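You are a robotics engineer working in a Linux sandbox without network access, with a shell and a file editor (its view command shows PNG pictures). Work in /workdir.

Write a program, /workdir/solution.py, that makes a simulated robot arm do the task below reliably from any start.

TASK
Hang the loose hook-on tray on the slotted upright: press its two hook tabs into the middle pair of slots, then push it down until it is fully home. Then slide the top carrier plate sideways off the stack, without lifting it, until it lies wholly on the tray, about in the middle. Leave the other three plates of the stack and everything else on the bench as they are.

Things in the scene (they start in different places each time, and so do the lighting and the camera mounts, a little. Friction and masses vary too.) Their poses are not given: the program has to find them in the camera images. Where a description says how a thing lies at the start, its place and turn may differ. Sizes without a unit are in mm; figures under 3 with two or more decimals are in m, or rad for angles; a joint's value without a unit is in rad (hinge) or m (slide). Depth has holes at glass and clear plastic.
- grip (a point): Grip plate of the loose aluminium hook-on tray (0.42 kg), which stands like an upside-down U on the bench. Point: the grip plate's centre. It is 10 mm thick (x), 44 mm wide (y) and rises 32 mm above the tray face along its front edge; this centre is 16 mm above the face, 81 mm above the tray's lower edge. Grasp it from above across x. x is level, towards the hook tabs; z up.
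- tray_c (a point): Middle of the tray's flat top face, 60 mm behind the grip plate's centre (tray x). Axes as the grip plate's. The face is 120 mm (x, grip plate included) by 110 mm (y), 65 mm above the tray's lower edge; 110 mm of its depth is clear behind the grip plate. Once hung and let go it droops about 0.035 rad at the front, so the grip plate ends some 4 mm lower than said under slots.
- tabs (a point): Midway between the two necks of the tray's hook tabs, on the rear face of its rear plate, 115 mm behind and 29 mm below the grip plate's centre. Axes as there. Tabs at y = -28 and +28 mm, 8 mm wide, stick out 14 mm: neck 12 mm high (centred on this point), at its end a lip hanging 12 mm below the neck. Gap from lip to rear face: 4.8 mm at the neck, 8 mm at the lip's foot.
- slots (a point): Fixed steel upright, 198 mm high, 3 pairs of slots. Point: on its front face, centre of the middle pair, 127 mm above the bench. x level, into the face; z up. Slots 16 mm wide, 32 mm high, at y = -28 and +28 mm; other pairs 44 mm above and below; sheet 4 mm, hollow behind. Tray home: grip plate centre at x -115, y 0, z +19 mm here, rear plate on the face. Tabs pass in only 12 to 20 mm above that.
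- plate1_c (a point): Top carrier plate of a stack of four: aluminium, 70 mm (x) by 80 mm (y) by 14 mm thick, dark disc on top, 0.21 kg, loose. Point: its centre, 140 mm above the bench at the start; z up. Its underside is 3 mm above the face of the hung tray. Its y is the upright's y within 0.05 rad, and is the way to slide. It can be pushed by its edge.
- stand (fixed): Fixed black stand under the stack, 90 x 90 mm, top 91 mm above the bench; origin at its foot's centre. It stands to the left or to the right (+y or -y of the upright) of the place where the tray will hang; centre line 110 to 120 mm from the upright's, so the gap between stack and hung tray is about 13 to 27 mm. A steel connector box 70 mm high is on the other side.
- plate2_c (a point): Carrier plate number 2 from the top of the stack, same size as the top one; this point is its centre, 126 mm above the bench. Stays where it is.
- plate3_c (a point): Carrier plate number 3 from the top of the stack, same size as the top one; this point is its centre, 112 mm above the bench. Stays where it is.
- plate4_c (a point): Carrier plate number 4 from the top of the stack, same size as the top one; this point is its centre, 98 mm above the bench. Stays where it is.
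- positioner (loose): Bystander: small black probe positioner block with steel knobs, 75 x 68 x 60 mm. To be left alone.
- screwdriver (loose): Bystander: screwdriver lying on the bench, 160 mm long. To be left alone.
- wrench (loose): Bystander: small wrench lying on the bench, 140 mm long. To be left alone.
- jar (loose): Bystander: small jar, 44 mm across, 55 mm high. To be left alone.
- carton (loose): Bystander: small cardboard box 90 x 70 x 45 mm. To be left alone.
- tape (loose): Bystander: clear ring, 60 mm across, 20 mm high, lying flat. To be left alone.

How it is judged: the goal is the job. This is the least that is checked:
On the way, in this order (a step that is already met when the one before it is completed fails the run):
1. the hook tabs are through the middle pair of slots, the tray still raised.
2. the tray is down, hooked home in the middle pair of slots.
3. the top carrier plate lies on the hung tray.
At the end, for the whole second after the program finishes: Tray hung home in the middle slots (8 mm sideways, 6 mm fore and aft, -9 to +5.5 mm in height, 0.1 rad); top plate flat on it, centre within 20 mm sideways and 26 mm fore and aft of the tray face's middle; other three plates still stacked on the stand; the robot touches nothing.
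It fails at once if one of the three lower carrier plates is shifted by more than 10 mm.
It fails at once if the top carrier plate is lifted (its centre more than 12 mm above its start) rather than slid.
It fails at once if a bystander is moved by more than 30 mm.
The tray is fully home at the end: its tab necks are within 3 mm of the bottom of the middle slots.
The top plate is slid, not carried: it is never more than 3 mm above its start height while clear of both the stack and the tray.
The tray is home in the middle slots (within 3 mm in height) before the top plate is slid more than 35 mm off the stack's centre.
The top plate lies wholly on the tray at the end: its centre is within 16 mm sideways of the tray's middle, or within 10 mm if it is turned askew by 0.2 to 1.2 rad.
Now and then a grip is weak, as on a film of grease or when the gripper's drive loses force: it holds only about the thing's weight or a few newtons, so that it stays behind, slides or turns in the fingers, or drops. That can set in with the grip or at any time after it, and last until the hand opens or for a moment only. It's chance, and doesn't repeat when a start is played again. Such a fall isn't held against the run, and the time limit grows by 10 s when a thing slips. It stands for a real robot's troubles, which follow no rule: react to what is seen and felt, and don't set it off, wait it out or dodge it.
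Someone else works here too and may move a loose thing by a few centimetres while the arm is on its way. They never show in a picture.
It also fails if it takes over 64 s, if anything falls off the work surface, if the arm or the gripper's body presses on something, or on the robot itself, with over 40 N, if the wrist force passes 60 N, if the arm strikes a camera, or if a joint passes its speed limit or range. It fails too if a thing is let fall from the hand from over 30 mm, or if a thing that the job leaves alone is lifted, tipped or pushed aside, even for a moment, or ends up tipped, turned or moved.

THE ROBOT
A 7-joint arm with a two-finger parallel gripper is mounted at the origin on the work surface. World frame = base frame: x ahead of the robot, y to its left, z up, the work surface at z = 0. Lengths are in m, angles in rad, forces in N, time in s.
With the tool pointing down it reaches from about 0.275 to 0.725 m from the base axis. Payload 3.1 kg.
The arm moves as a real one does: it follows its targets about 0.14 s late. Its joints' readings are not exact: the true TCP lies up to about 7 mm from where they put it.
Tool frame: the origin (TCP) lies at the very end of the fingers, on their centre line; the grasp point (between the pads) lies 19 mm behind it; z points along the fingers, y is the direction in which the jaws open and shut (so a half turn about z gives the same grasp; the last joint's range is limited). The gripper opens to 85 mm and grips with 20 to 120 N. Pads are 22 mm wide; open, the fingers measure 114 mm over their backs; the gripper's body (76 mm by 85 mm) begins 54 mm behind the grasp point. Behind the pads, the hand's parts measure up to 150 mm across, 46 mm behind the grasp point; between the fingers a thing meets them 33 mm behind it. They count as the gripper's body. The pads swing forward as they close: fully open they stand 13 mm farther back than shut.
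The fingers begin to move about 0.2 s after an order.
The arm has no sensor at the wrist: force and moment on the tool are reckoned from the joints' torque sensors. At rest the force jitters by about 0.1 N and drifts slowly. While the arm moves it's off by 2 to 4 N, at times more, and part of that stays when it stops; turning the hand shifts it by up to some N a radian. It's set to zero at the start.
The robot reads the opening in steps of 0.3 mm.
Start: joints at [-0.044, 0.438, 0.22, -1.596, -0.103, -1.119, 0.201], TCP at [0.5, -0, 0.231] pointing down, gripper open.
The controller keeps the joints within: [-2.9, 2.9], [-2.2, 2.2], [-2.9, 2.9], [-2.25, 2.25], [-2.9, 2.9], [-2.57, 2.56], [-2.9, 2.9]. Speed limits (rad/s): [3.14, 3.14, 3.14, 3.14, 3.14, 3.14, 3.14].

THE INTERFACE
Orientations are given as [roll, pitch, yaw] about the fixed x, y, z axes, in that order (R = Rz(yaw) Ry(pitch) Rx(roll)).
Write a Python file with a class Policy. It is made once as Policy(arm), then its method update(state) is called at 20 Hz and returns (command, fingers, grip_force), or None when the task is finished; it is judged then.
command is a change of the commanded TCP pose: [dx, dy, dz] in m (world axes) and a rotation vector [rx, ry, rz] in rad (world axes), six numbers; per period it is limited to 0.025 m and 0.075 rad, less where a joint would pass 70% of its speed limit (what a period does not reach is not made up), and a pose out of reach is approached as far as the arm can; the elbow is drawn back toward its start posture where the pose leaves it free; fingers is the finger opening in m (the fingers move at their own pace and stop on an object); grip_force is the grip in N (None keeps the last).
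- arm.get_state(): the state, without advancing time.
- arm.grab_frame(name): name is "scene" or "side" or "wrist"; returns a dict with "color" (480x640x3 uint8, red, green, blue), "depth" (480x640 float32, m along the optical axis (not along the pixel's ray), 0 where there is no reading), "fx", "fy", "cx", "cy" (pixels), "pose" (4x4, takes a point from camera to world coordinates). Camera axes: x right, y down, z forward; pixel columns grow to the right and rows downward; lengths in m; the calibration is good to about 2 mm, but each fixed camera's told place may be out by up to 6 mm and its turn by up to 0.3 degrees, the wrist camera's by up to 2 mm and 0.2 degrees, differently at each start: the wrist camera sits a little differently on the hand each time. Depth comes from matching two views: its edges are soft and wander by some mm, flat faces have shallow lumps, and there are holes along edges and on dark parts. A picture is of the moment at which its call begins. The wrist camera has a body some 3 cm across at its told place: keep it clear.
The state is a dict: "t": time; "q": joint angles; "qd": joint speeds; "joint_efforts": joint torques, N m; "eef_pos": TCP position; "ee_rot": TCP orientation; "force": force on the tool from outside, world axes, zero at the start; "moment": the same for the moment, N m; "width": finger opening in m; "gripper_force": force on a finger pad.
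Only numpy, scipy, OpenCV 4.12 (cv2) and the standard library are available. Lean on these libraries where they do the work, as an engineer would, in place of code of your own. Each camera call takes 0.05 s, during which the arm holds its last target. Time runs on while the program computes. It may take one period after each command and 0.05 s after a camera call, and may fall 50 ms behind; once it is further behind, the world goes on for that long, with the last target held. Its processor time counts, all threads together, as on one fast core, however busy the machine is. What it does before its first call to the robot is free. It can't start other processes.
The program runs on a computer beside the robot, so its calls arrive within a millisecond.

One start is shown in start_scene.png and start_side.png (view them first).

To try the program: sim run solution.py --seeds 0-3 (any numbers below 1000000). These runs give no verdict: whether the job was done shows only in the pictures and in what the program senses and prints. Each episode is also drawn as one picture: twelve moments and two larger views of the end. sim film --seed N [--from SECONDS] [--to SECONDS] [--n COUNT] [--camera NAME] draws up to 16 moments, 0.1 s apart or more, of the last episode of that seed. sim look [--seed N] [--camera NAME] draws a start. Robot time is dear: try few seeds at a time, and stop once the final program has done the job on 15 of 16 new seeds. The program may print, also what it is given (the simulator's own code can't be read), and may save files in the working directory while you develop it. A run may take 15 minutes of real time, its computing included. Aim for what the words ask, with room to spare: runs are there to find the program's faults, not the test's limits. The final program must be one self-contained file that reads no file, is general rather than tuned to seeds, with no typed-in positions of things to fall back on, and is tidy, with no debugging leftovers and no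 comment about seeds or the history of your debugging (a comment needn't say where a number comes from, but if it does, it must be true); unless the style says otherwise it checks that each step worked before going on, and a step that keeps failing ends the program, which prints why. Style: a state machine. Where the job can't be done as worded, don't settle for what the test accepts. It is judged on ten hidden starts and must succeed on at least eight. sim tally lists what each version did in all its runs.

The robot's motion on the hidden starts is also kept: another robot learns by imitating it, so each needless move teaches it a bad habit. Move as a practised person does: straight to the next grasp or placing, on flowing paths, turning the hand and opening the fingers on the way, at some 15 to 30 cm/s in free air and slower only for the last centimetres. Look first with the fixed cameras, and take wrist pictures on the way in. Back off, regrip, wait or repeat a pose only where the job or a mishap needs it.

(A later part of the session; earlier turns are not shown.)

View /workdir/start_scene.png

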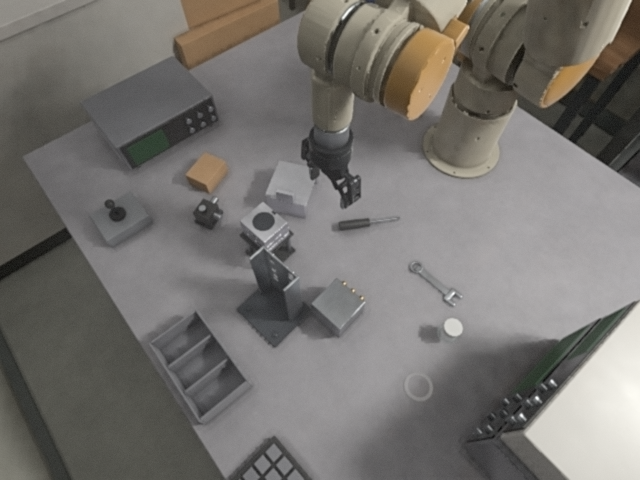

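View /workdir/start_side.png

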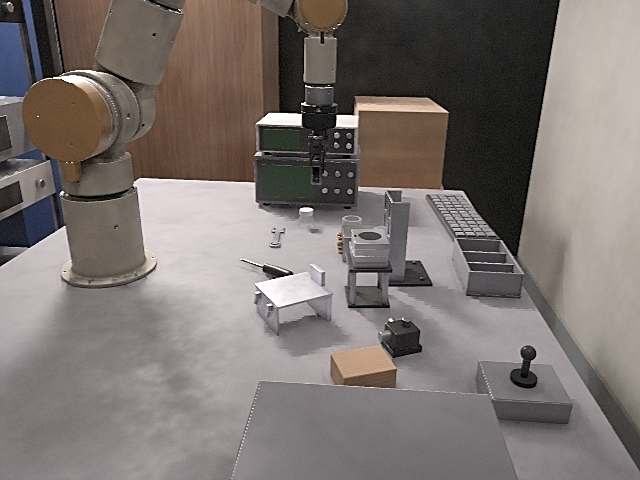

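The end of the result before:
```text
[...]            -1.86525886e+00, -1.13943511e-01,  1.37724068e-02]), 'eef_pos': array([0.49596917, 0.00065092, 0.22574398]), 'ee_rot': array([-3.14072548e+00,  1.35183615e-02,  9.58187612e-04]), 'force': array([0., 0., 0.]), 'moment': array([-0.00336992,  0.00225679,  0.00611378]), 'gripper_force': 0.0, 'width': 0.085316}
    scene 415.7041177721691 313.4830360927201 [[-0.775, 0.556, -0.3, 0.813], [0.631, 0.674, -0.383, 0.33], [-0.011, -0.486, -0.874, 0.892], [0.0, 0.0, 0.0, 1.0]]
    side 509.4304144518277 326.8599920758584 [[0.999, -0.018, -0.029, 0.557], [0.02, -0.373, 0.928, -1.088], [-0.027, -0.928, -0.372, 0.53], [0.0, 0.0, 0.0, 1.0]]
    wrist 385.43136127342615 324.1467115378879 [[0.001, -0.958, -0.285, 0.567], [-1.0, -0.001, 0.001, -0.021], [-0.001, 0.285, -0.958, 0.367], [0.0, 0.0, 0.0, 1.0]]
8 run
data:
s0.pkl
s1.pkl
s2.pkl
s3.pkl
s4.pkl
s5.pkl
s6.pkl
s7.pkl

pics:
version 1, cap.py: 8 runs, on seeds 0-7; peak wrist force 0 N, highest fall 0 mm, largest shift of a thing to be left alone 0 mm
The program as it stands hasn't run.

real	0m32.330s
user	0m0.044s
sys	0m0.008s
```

```bash
cd /workdir; mv data/s0.pkl data/t3; mv data/s3.pkl data/s0.pkl; mv data/t3 data/s3.pkl; mv data/s1.pkl data/t; mv data/s2.pkl data/s1.pkl; mv data/t data/s2.pkl
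cat > v.py <<'E'
import numpy as np, pickle, cv2
def load(k): return pickle.load(open(f'/workdir/data/s{k}.pkl','rb'))
def cloud(f):
    d=f['depth']; v,u=np.mgrid[:480,:640]
    P=np.stack([(u-f['cx'])/f['fx']*d,(v-f['cy'])/f['fy']*d,d],-1)
    return P@f['pose'][:3,:3].T+f['pose'][:3,3], d>0
def bgr(f): return f['color'][...,::-1].copy()
def hm(f,lo=0,hi=.22):
    P,ok=cloud(f); im=cv2.applyColorMap(np.clip((P[...,2]-lo)/(hi-lo)*255,0,255).astype(np.uint8),cv2.COLORMAP_TURBO); im[~ok]=0; return im
if __name__=='__main__':
  for n in ('scene','side','wrist'):
    ims=[bgr(load(k)[n]) for k in range(8)]
    cv2.imwrite(f'pics/all_{n}.png',np.vstack([np.hstack(ims[i:i+3]+[ims[0]*0]*(3-len(ims[i:i+3]))) for i in (0,3,6)]))
  d=load(0)
  cv2.imwrite('pics/d0.png',np.vstack([np.hstack([bgr(d[n]) for n in ('scene','side','wrist')]),np.hstack([hm(d[n]) for n in ('scene','side','wrist')])]))
E
python3 v.py
```

View /workdir/pics/all_scene.png

View /workdir/pics/all_side.png

View /workdir/pics/d0.png

View /workdir/pics/all_wrist.png

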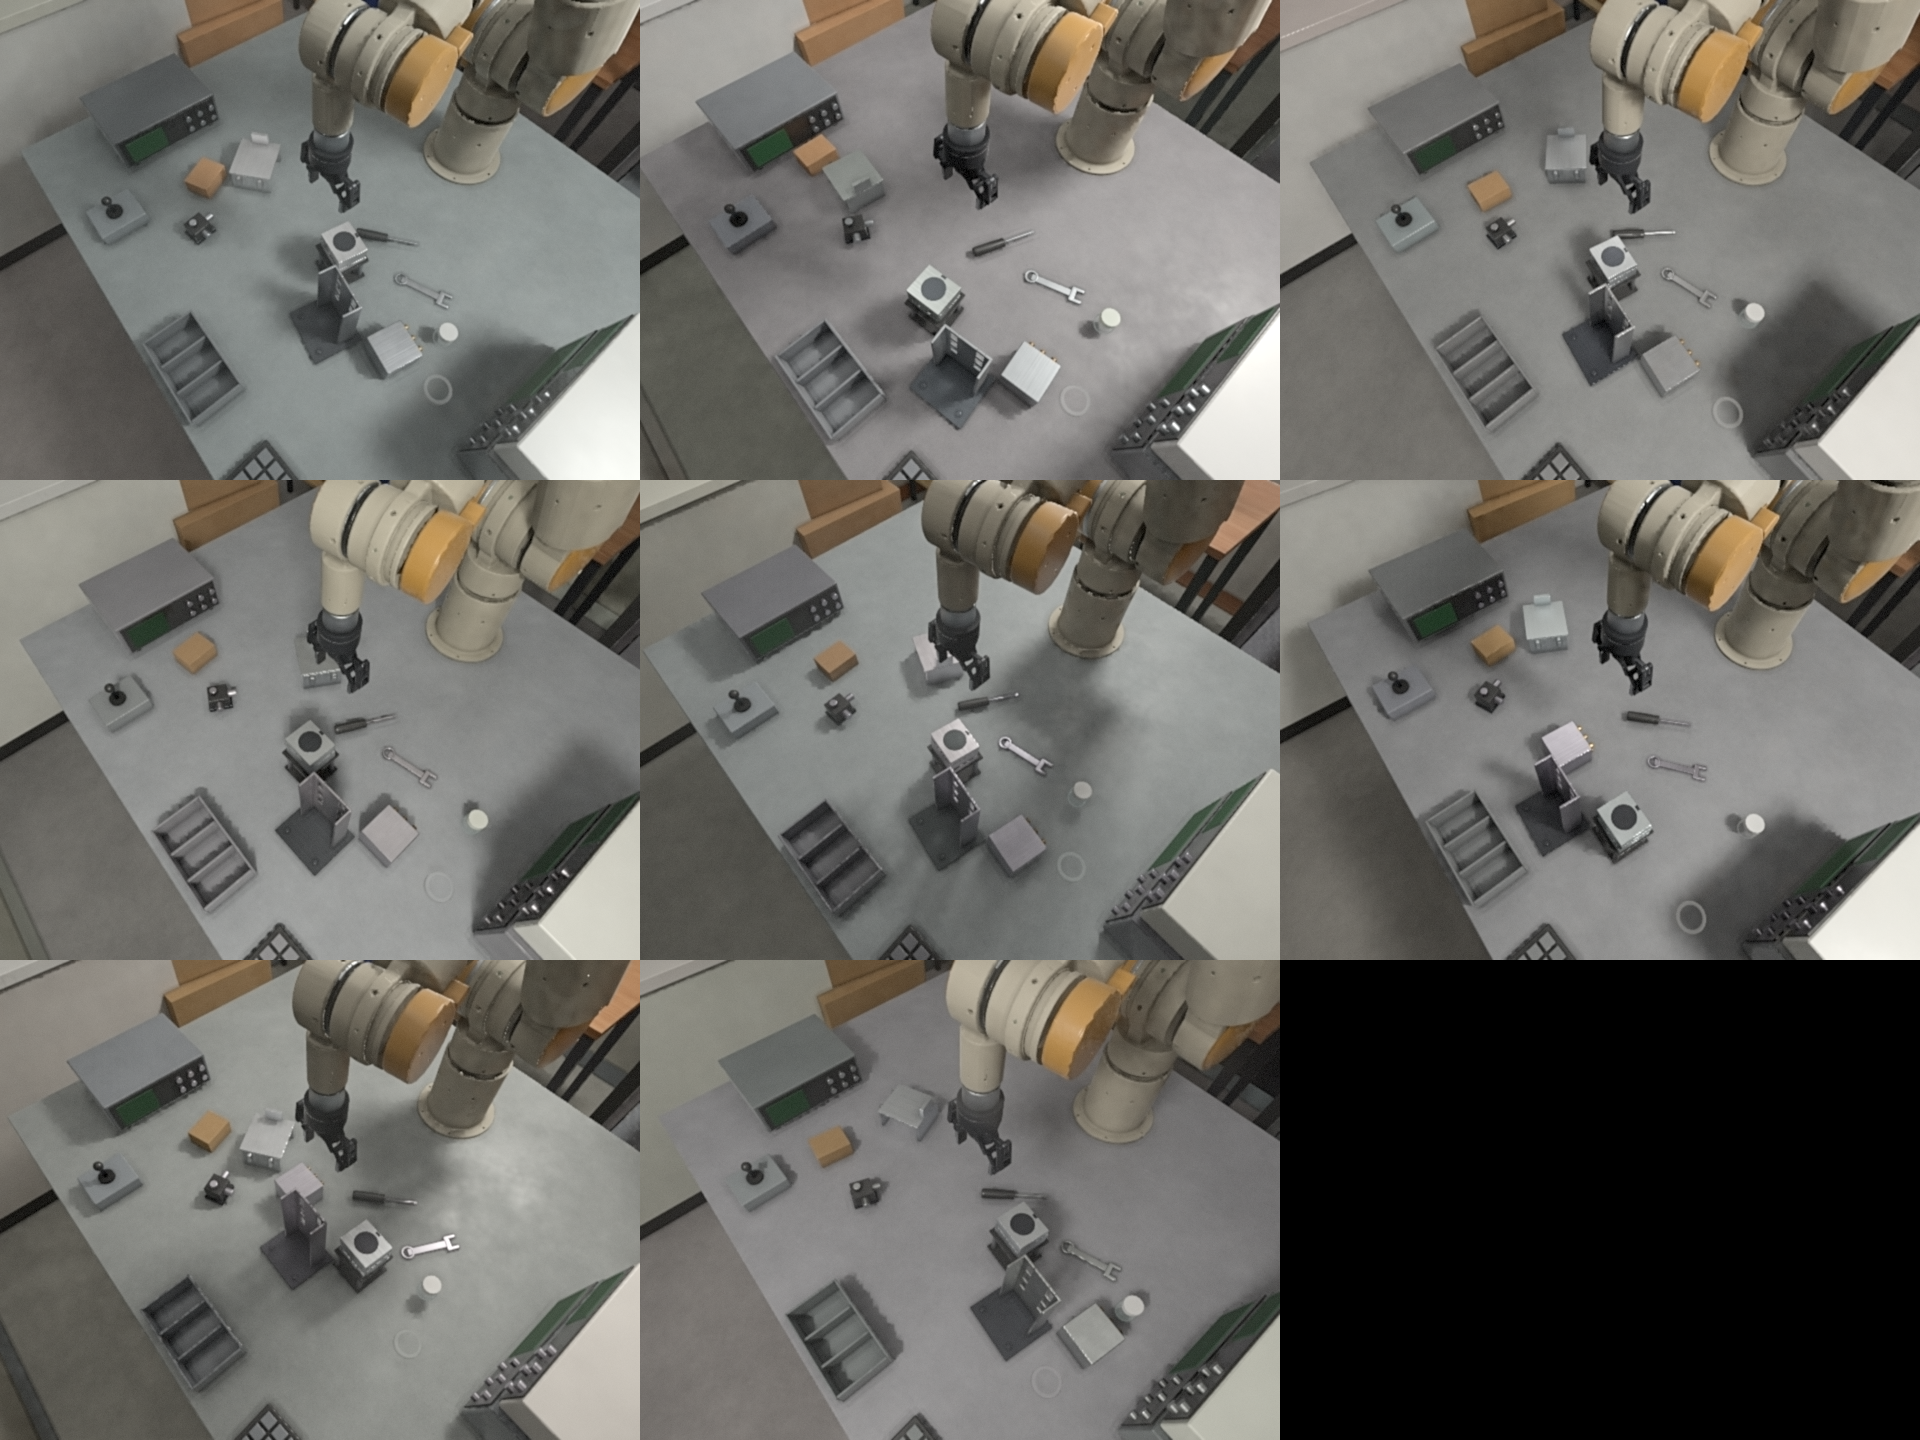

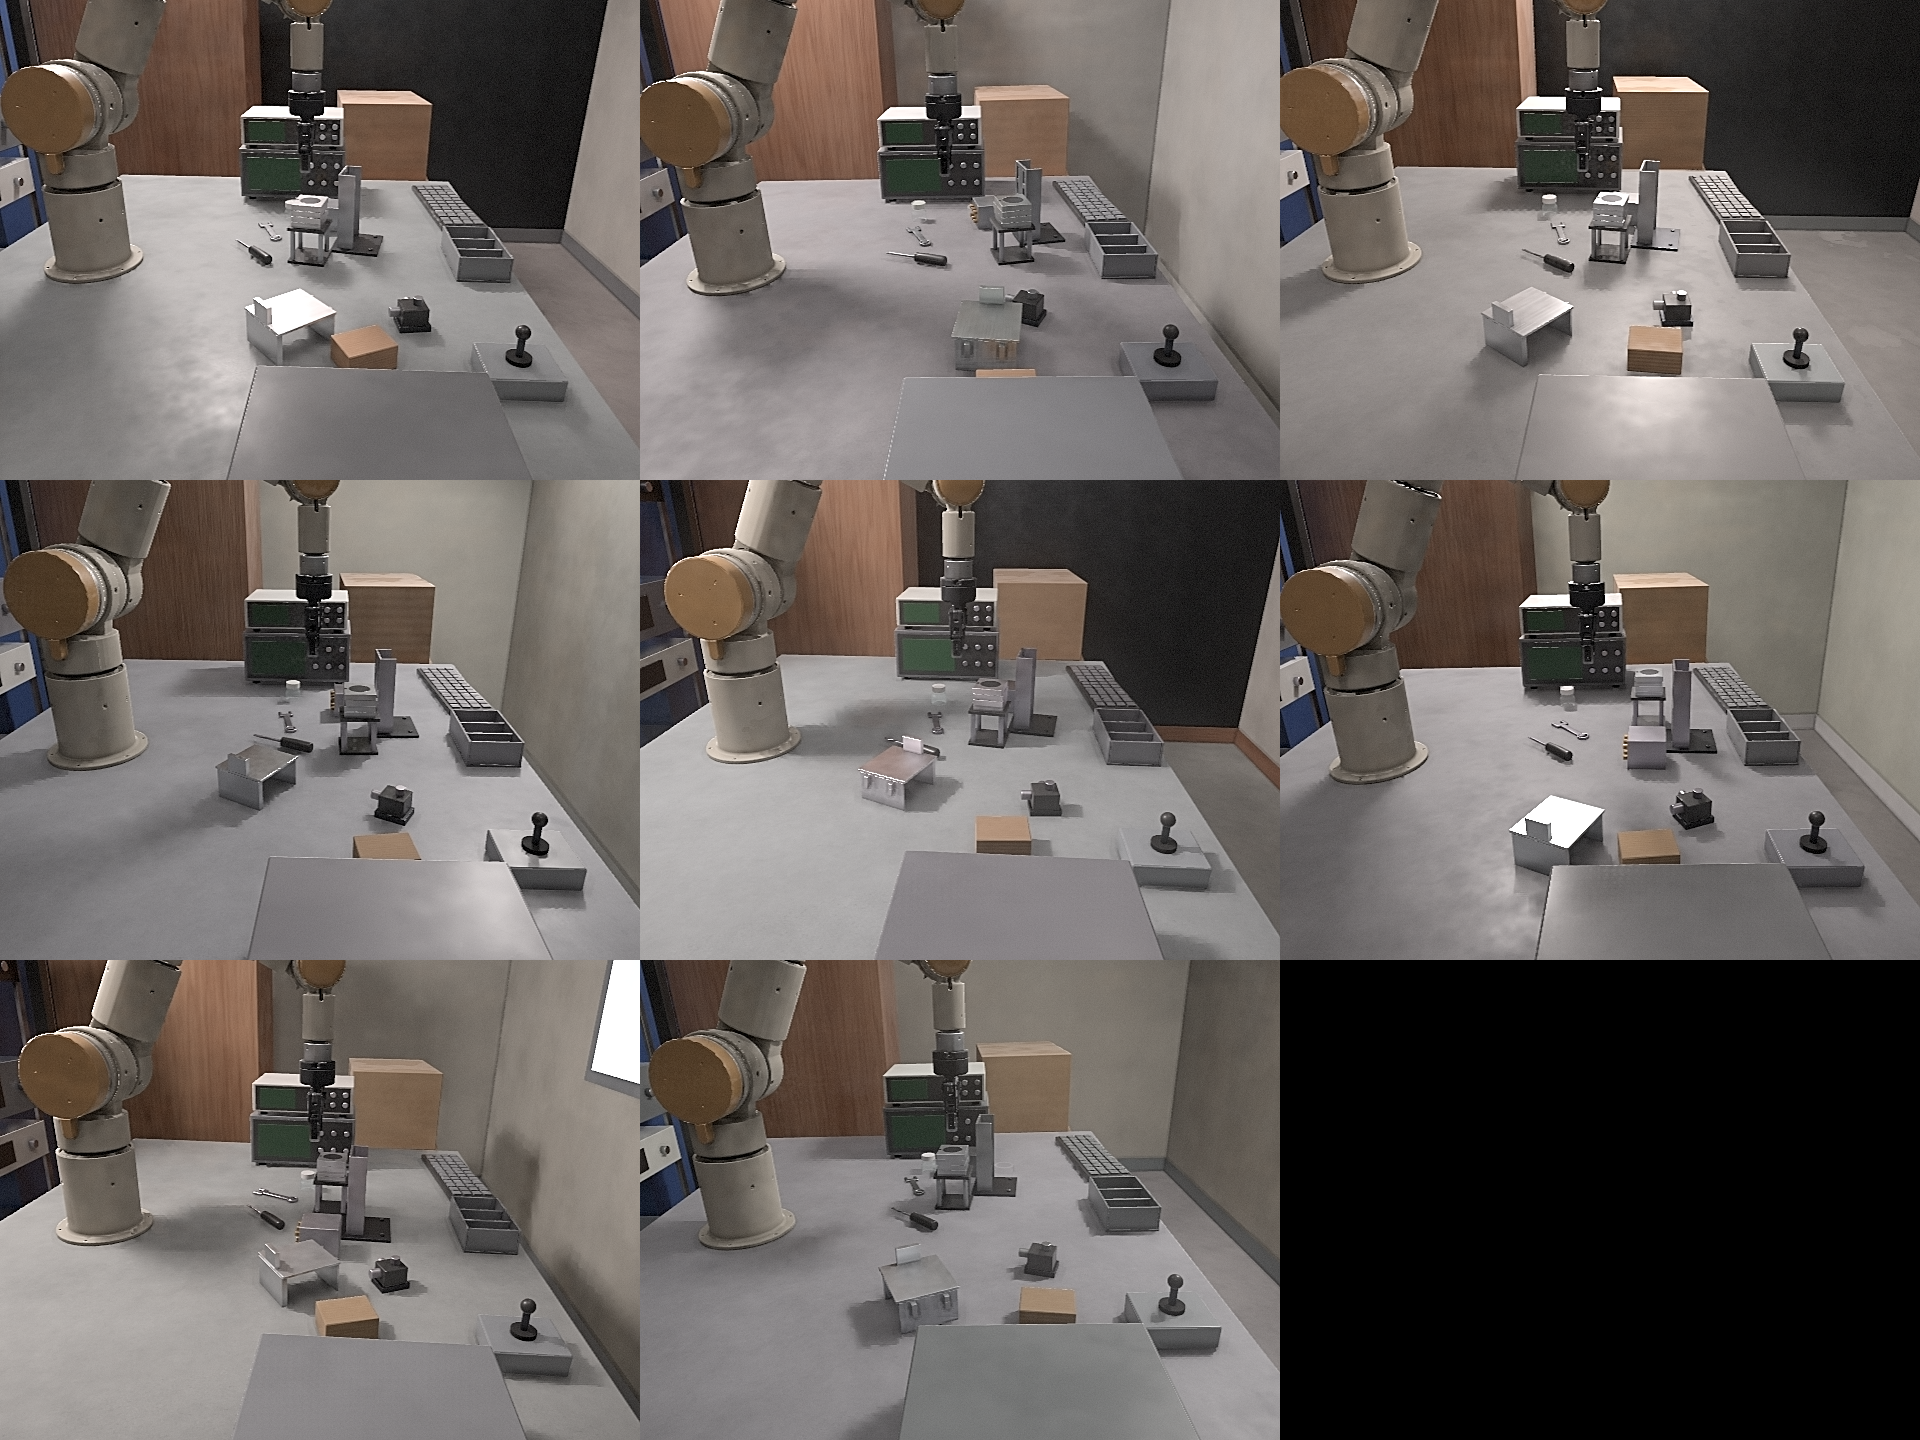

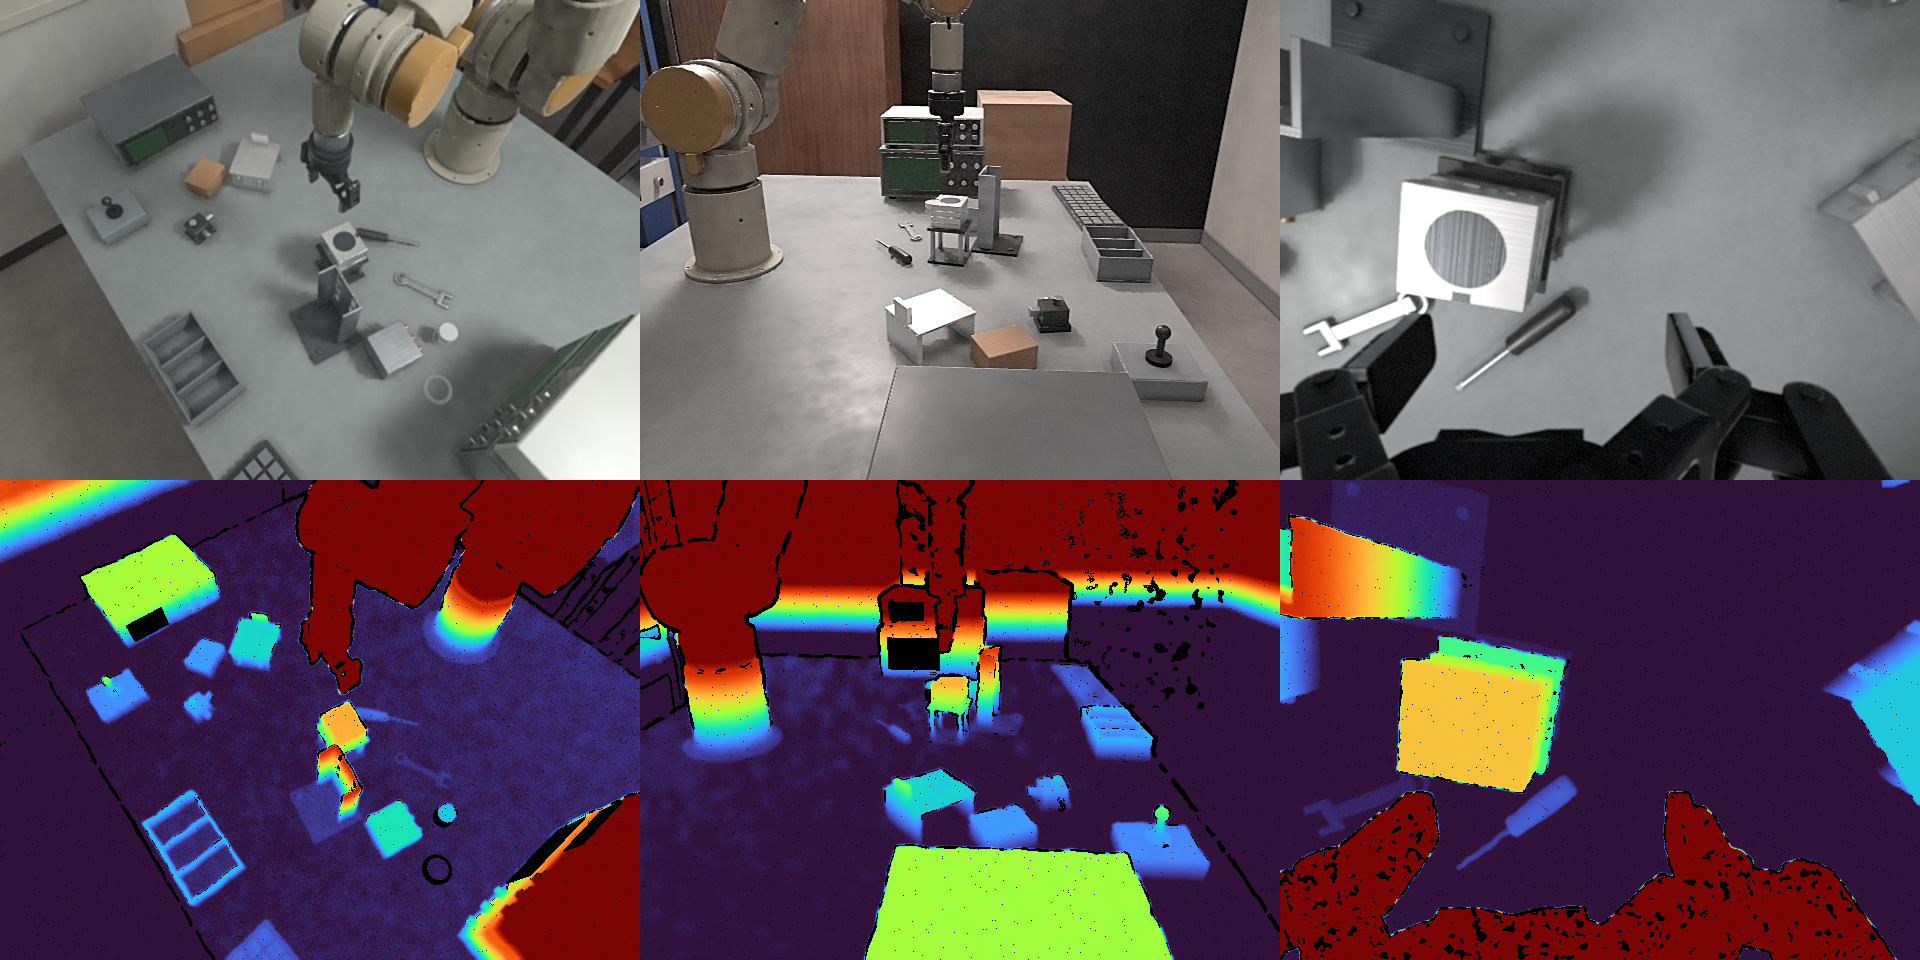

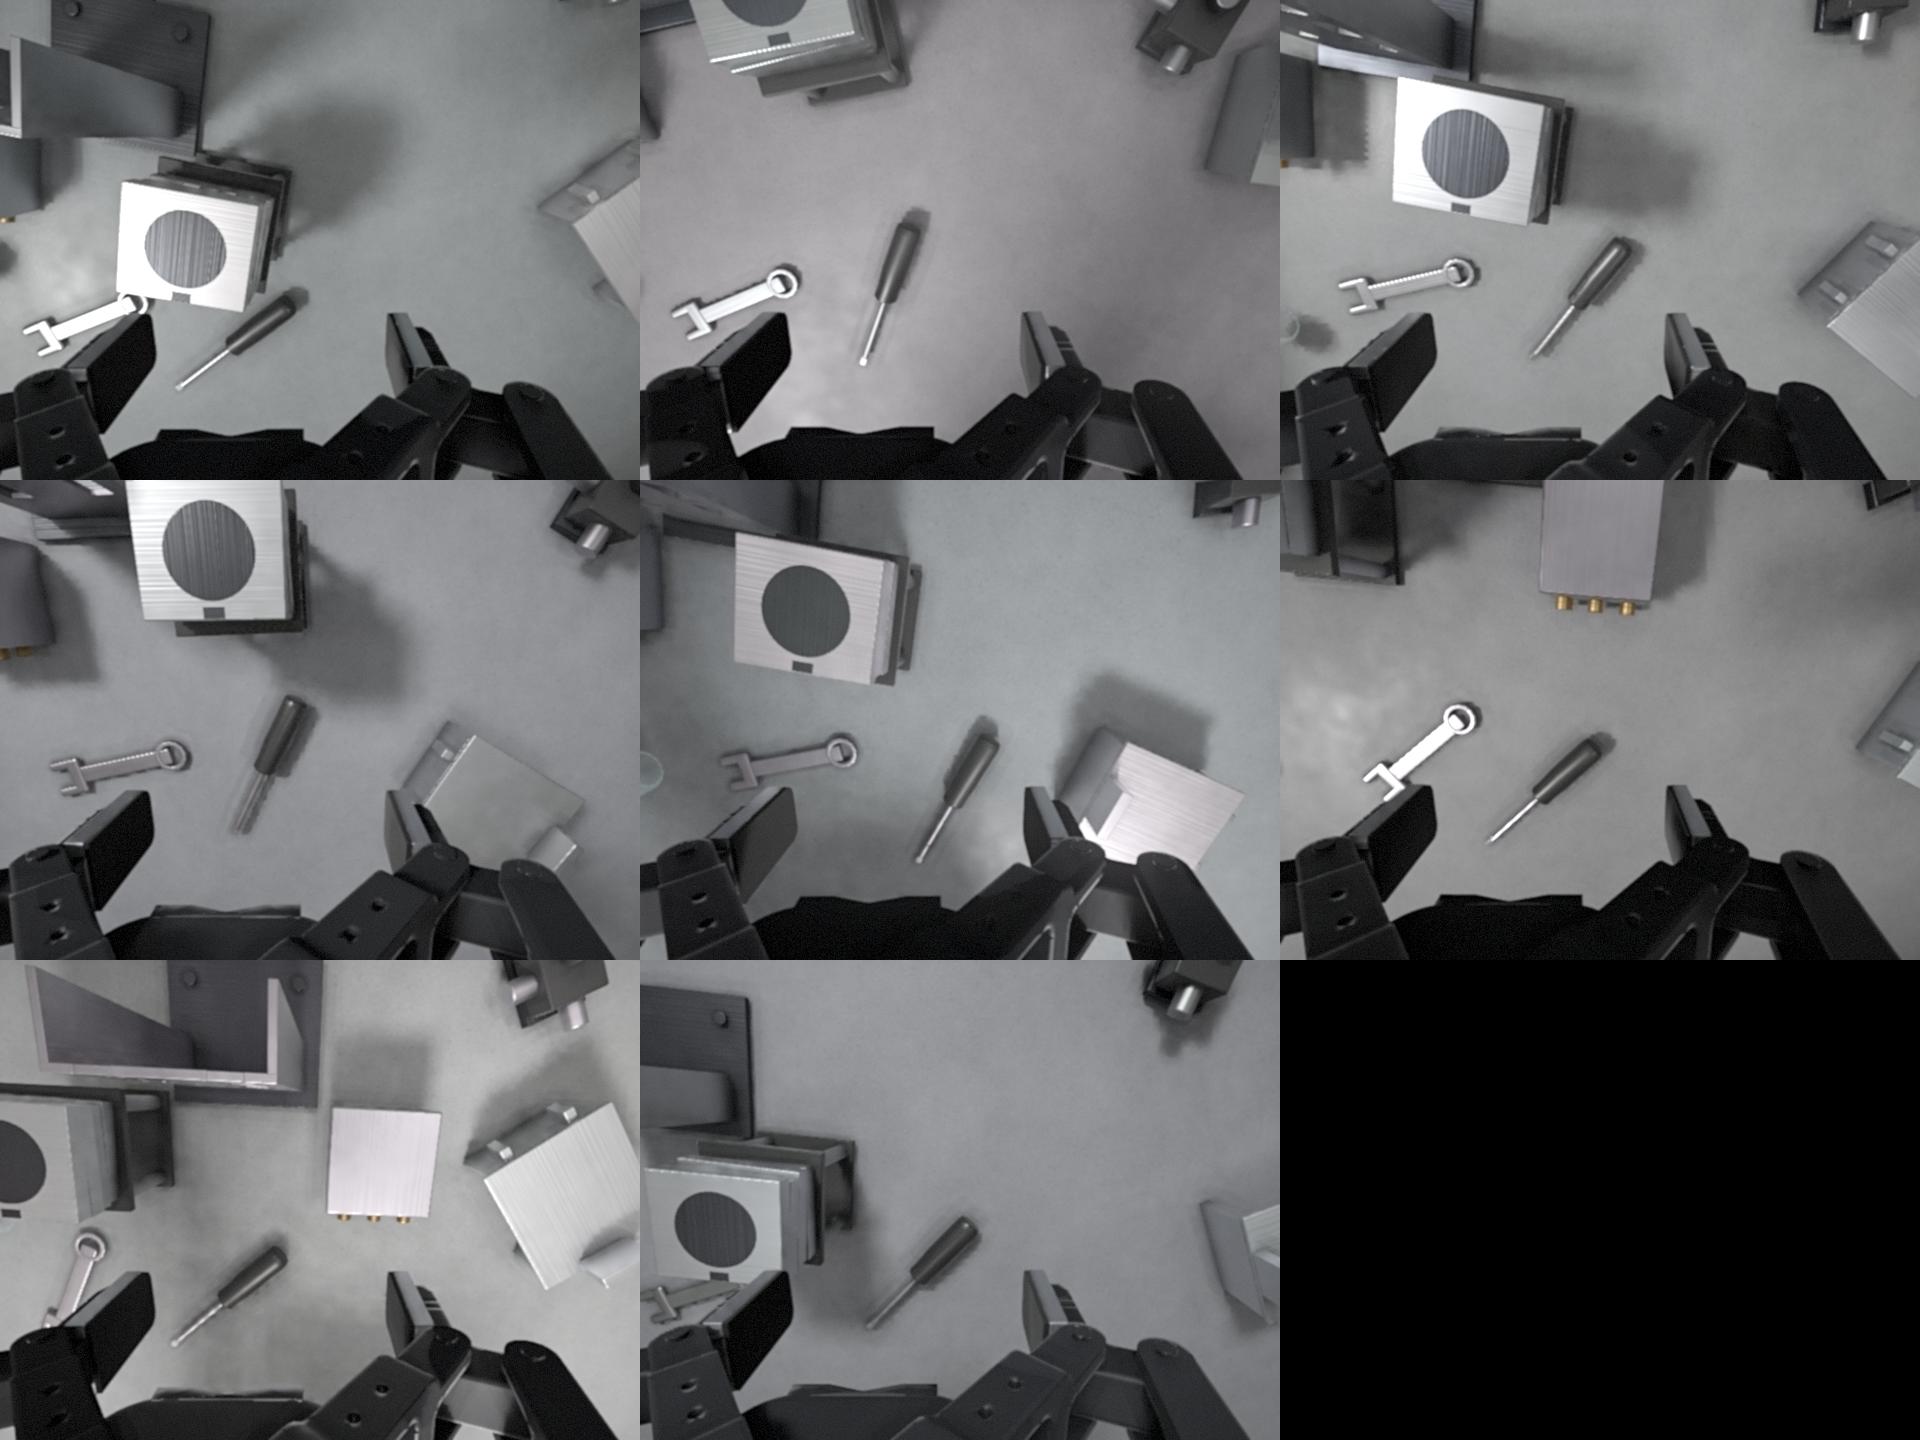

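```bash
cd /workdir; cat > t1.py <<'E'
from v import *
rows=[]
for k in (1,4,6):
    d=load(k); ims=[]
    for n in ('scene','side','wrist'):
        P,ok=cloud(d[n]); p=P[ok]
        b=p[(abs(p[:,2])<.012)&(p[:,0]>.2)&(p[:,0]<.8)&(abs(p[:,1])<.45)]
        for it in range(3):
            A=np.c_[b[:,0]-.5,b[:,1],np.ones(len(b))]; c=np.linalg.lstsq(A,b[:,2],rcond=None)[0]; r=b[:,2]-A@c; b=b[abs(r)<2.5*r.std()]
        print(k,n,c.round(4),r.std().round(5))
        p=p[(p[:,2]>.01)&(p[:,2]<.21)]; p=p[np.argsort(p[:,2])]
        im=np.zeros((640,640,3),np.uint8)
        u=((.25-p[:,1])*900).astype(int); v=((.85-p[:,0])*900).astype(int); m=(u>=0)&(u<640)&(v>=0)&(v<640)
        col=cv2.applyColorMap((p[:,2]/.21*255).astype(np.uint8)[:,None],cv2.COLORMAP_TURBO)[:,0]
        im[v[m],u[m]]=col[m]; ims.append(im)
    rows.append(np.hstack(ims))
cv2.imwrite('pics/top.png',np.vstack(rows))
E
python3 t1.py
```

View /workdir/pics/top.png

```text
1 scene [ 0.0014  0.0032 -0.0059] 0.00189
1 side [-0.0023 -0.0009 -0.0029] 0.00169
1 wrist [-0.0101  0.0027 -0.0037] 0.00077
4 scene [-0.0024  0.0009  0.0019] 0.00184
4 side [-0.0022  0.0034 -0.0002] 0.00174
4 wrist [-0.0102  0.0026 -0.0051] 0.00079
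6 scene [ 0.0018 -0.0004  0.0012] 0.00187
6 side [ 0.0042 -0.0002 -0.0003] 0.00158
6 wrist [-0.0066  0.0052 -0.0019] 0.00194
```

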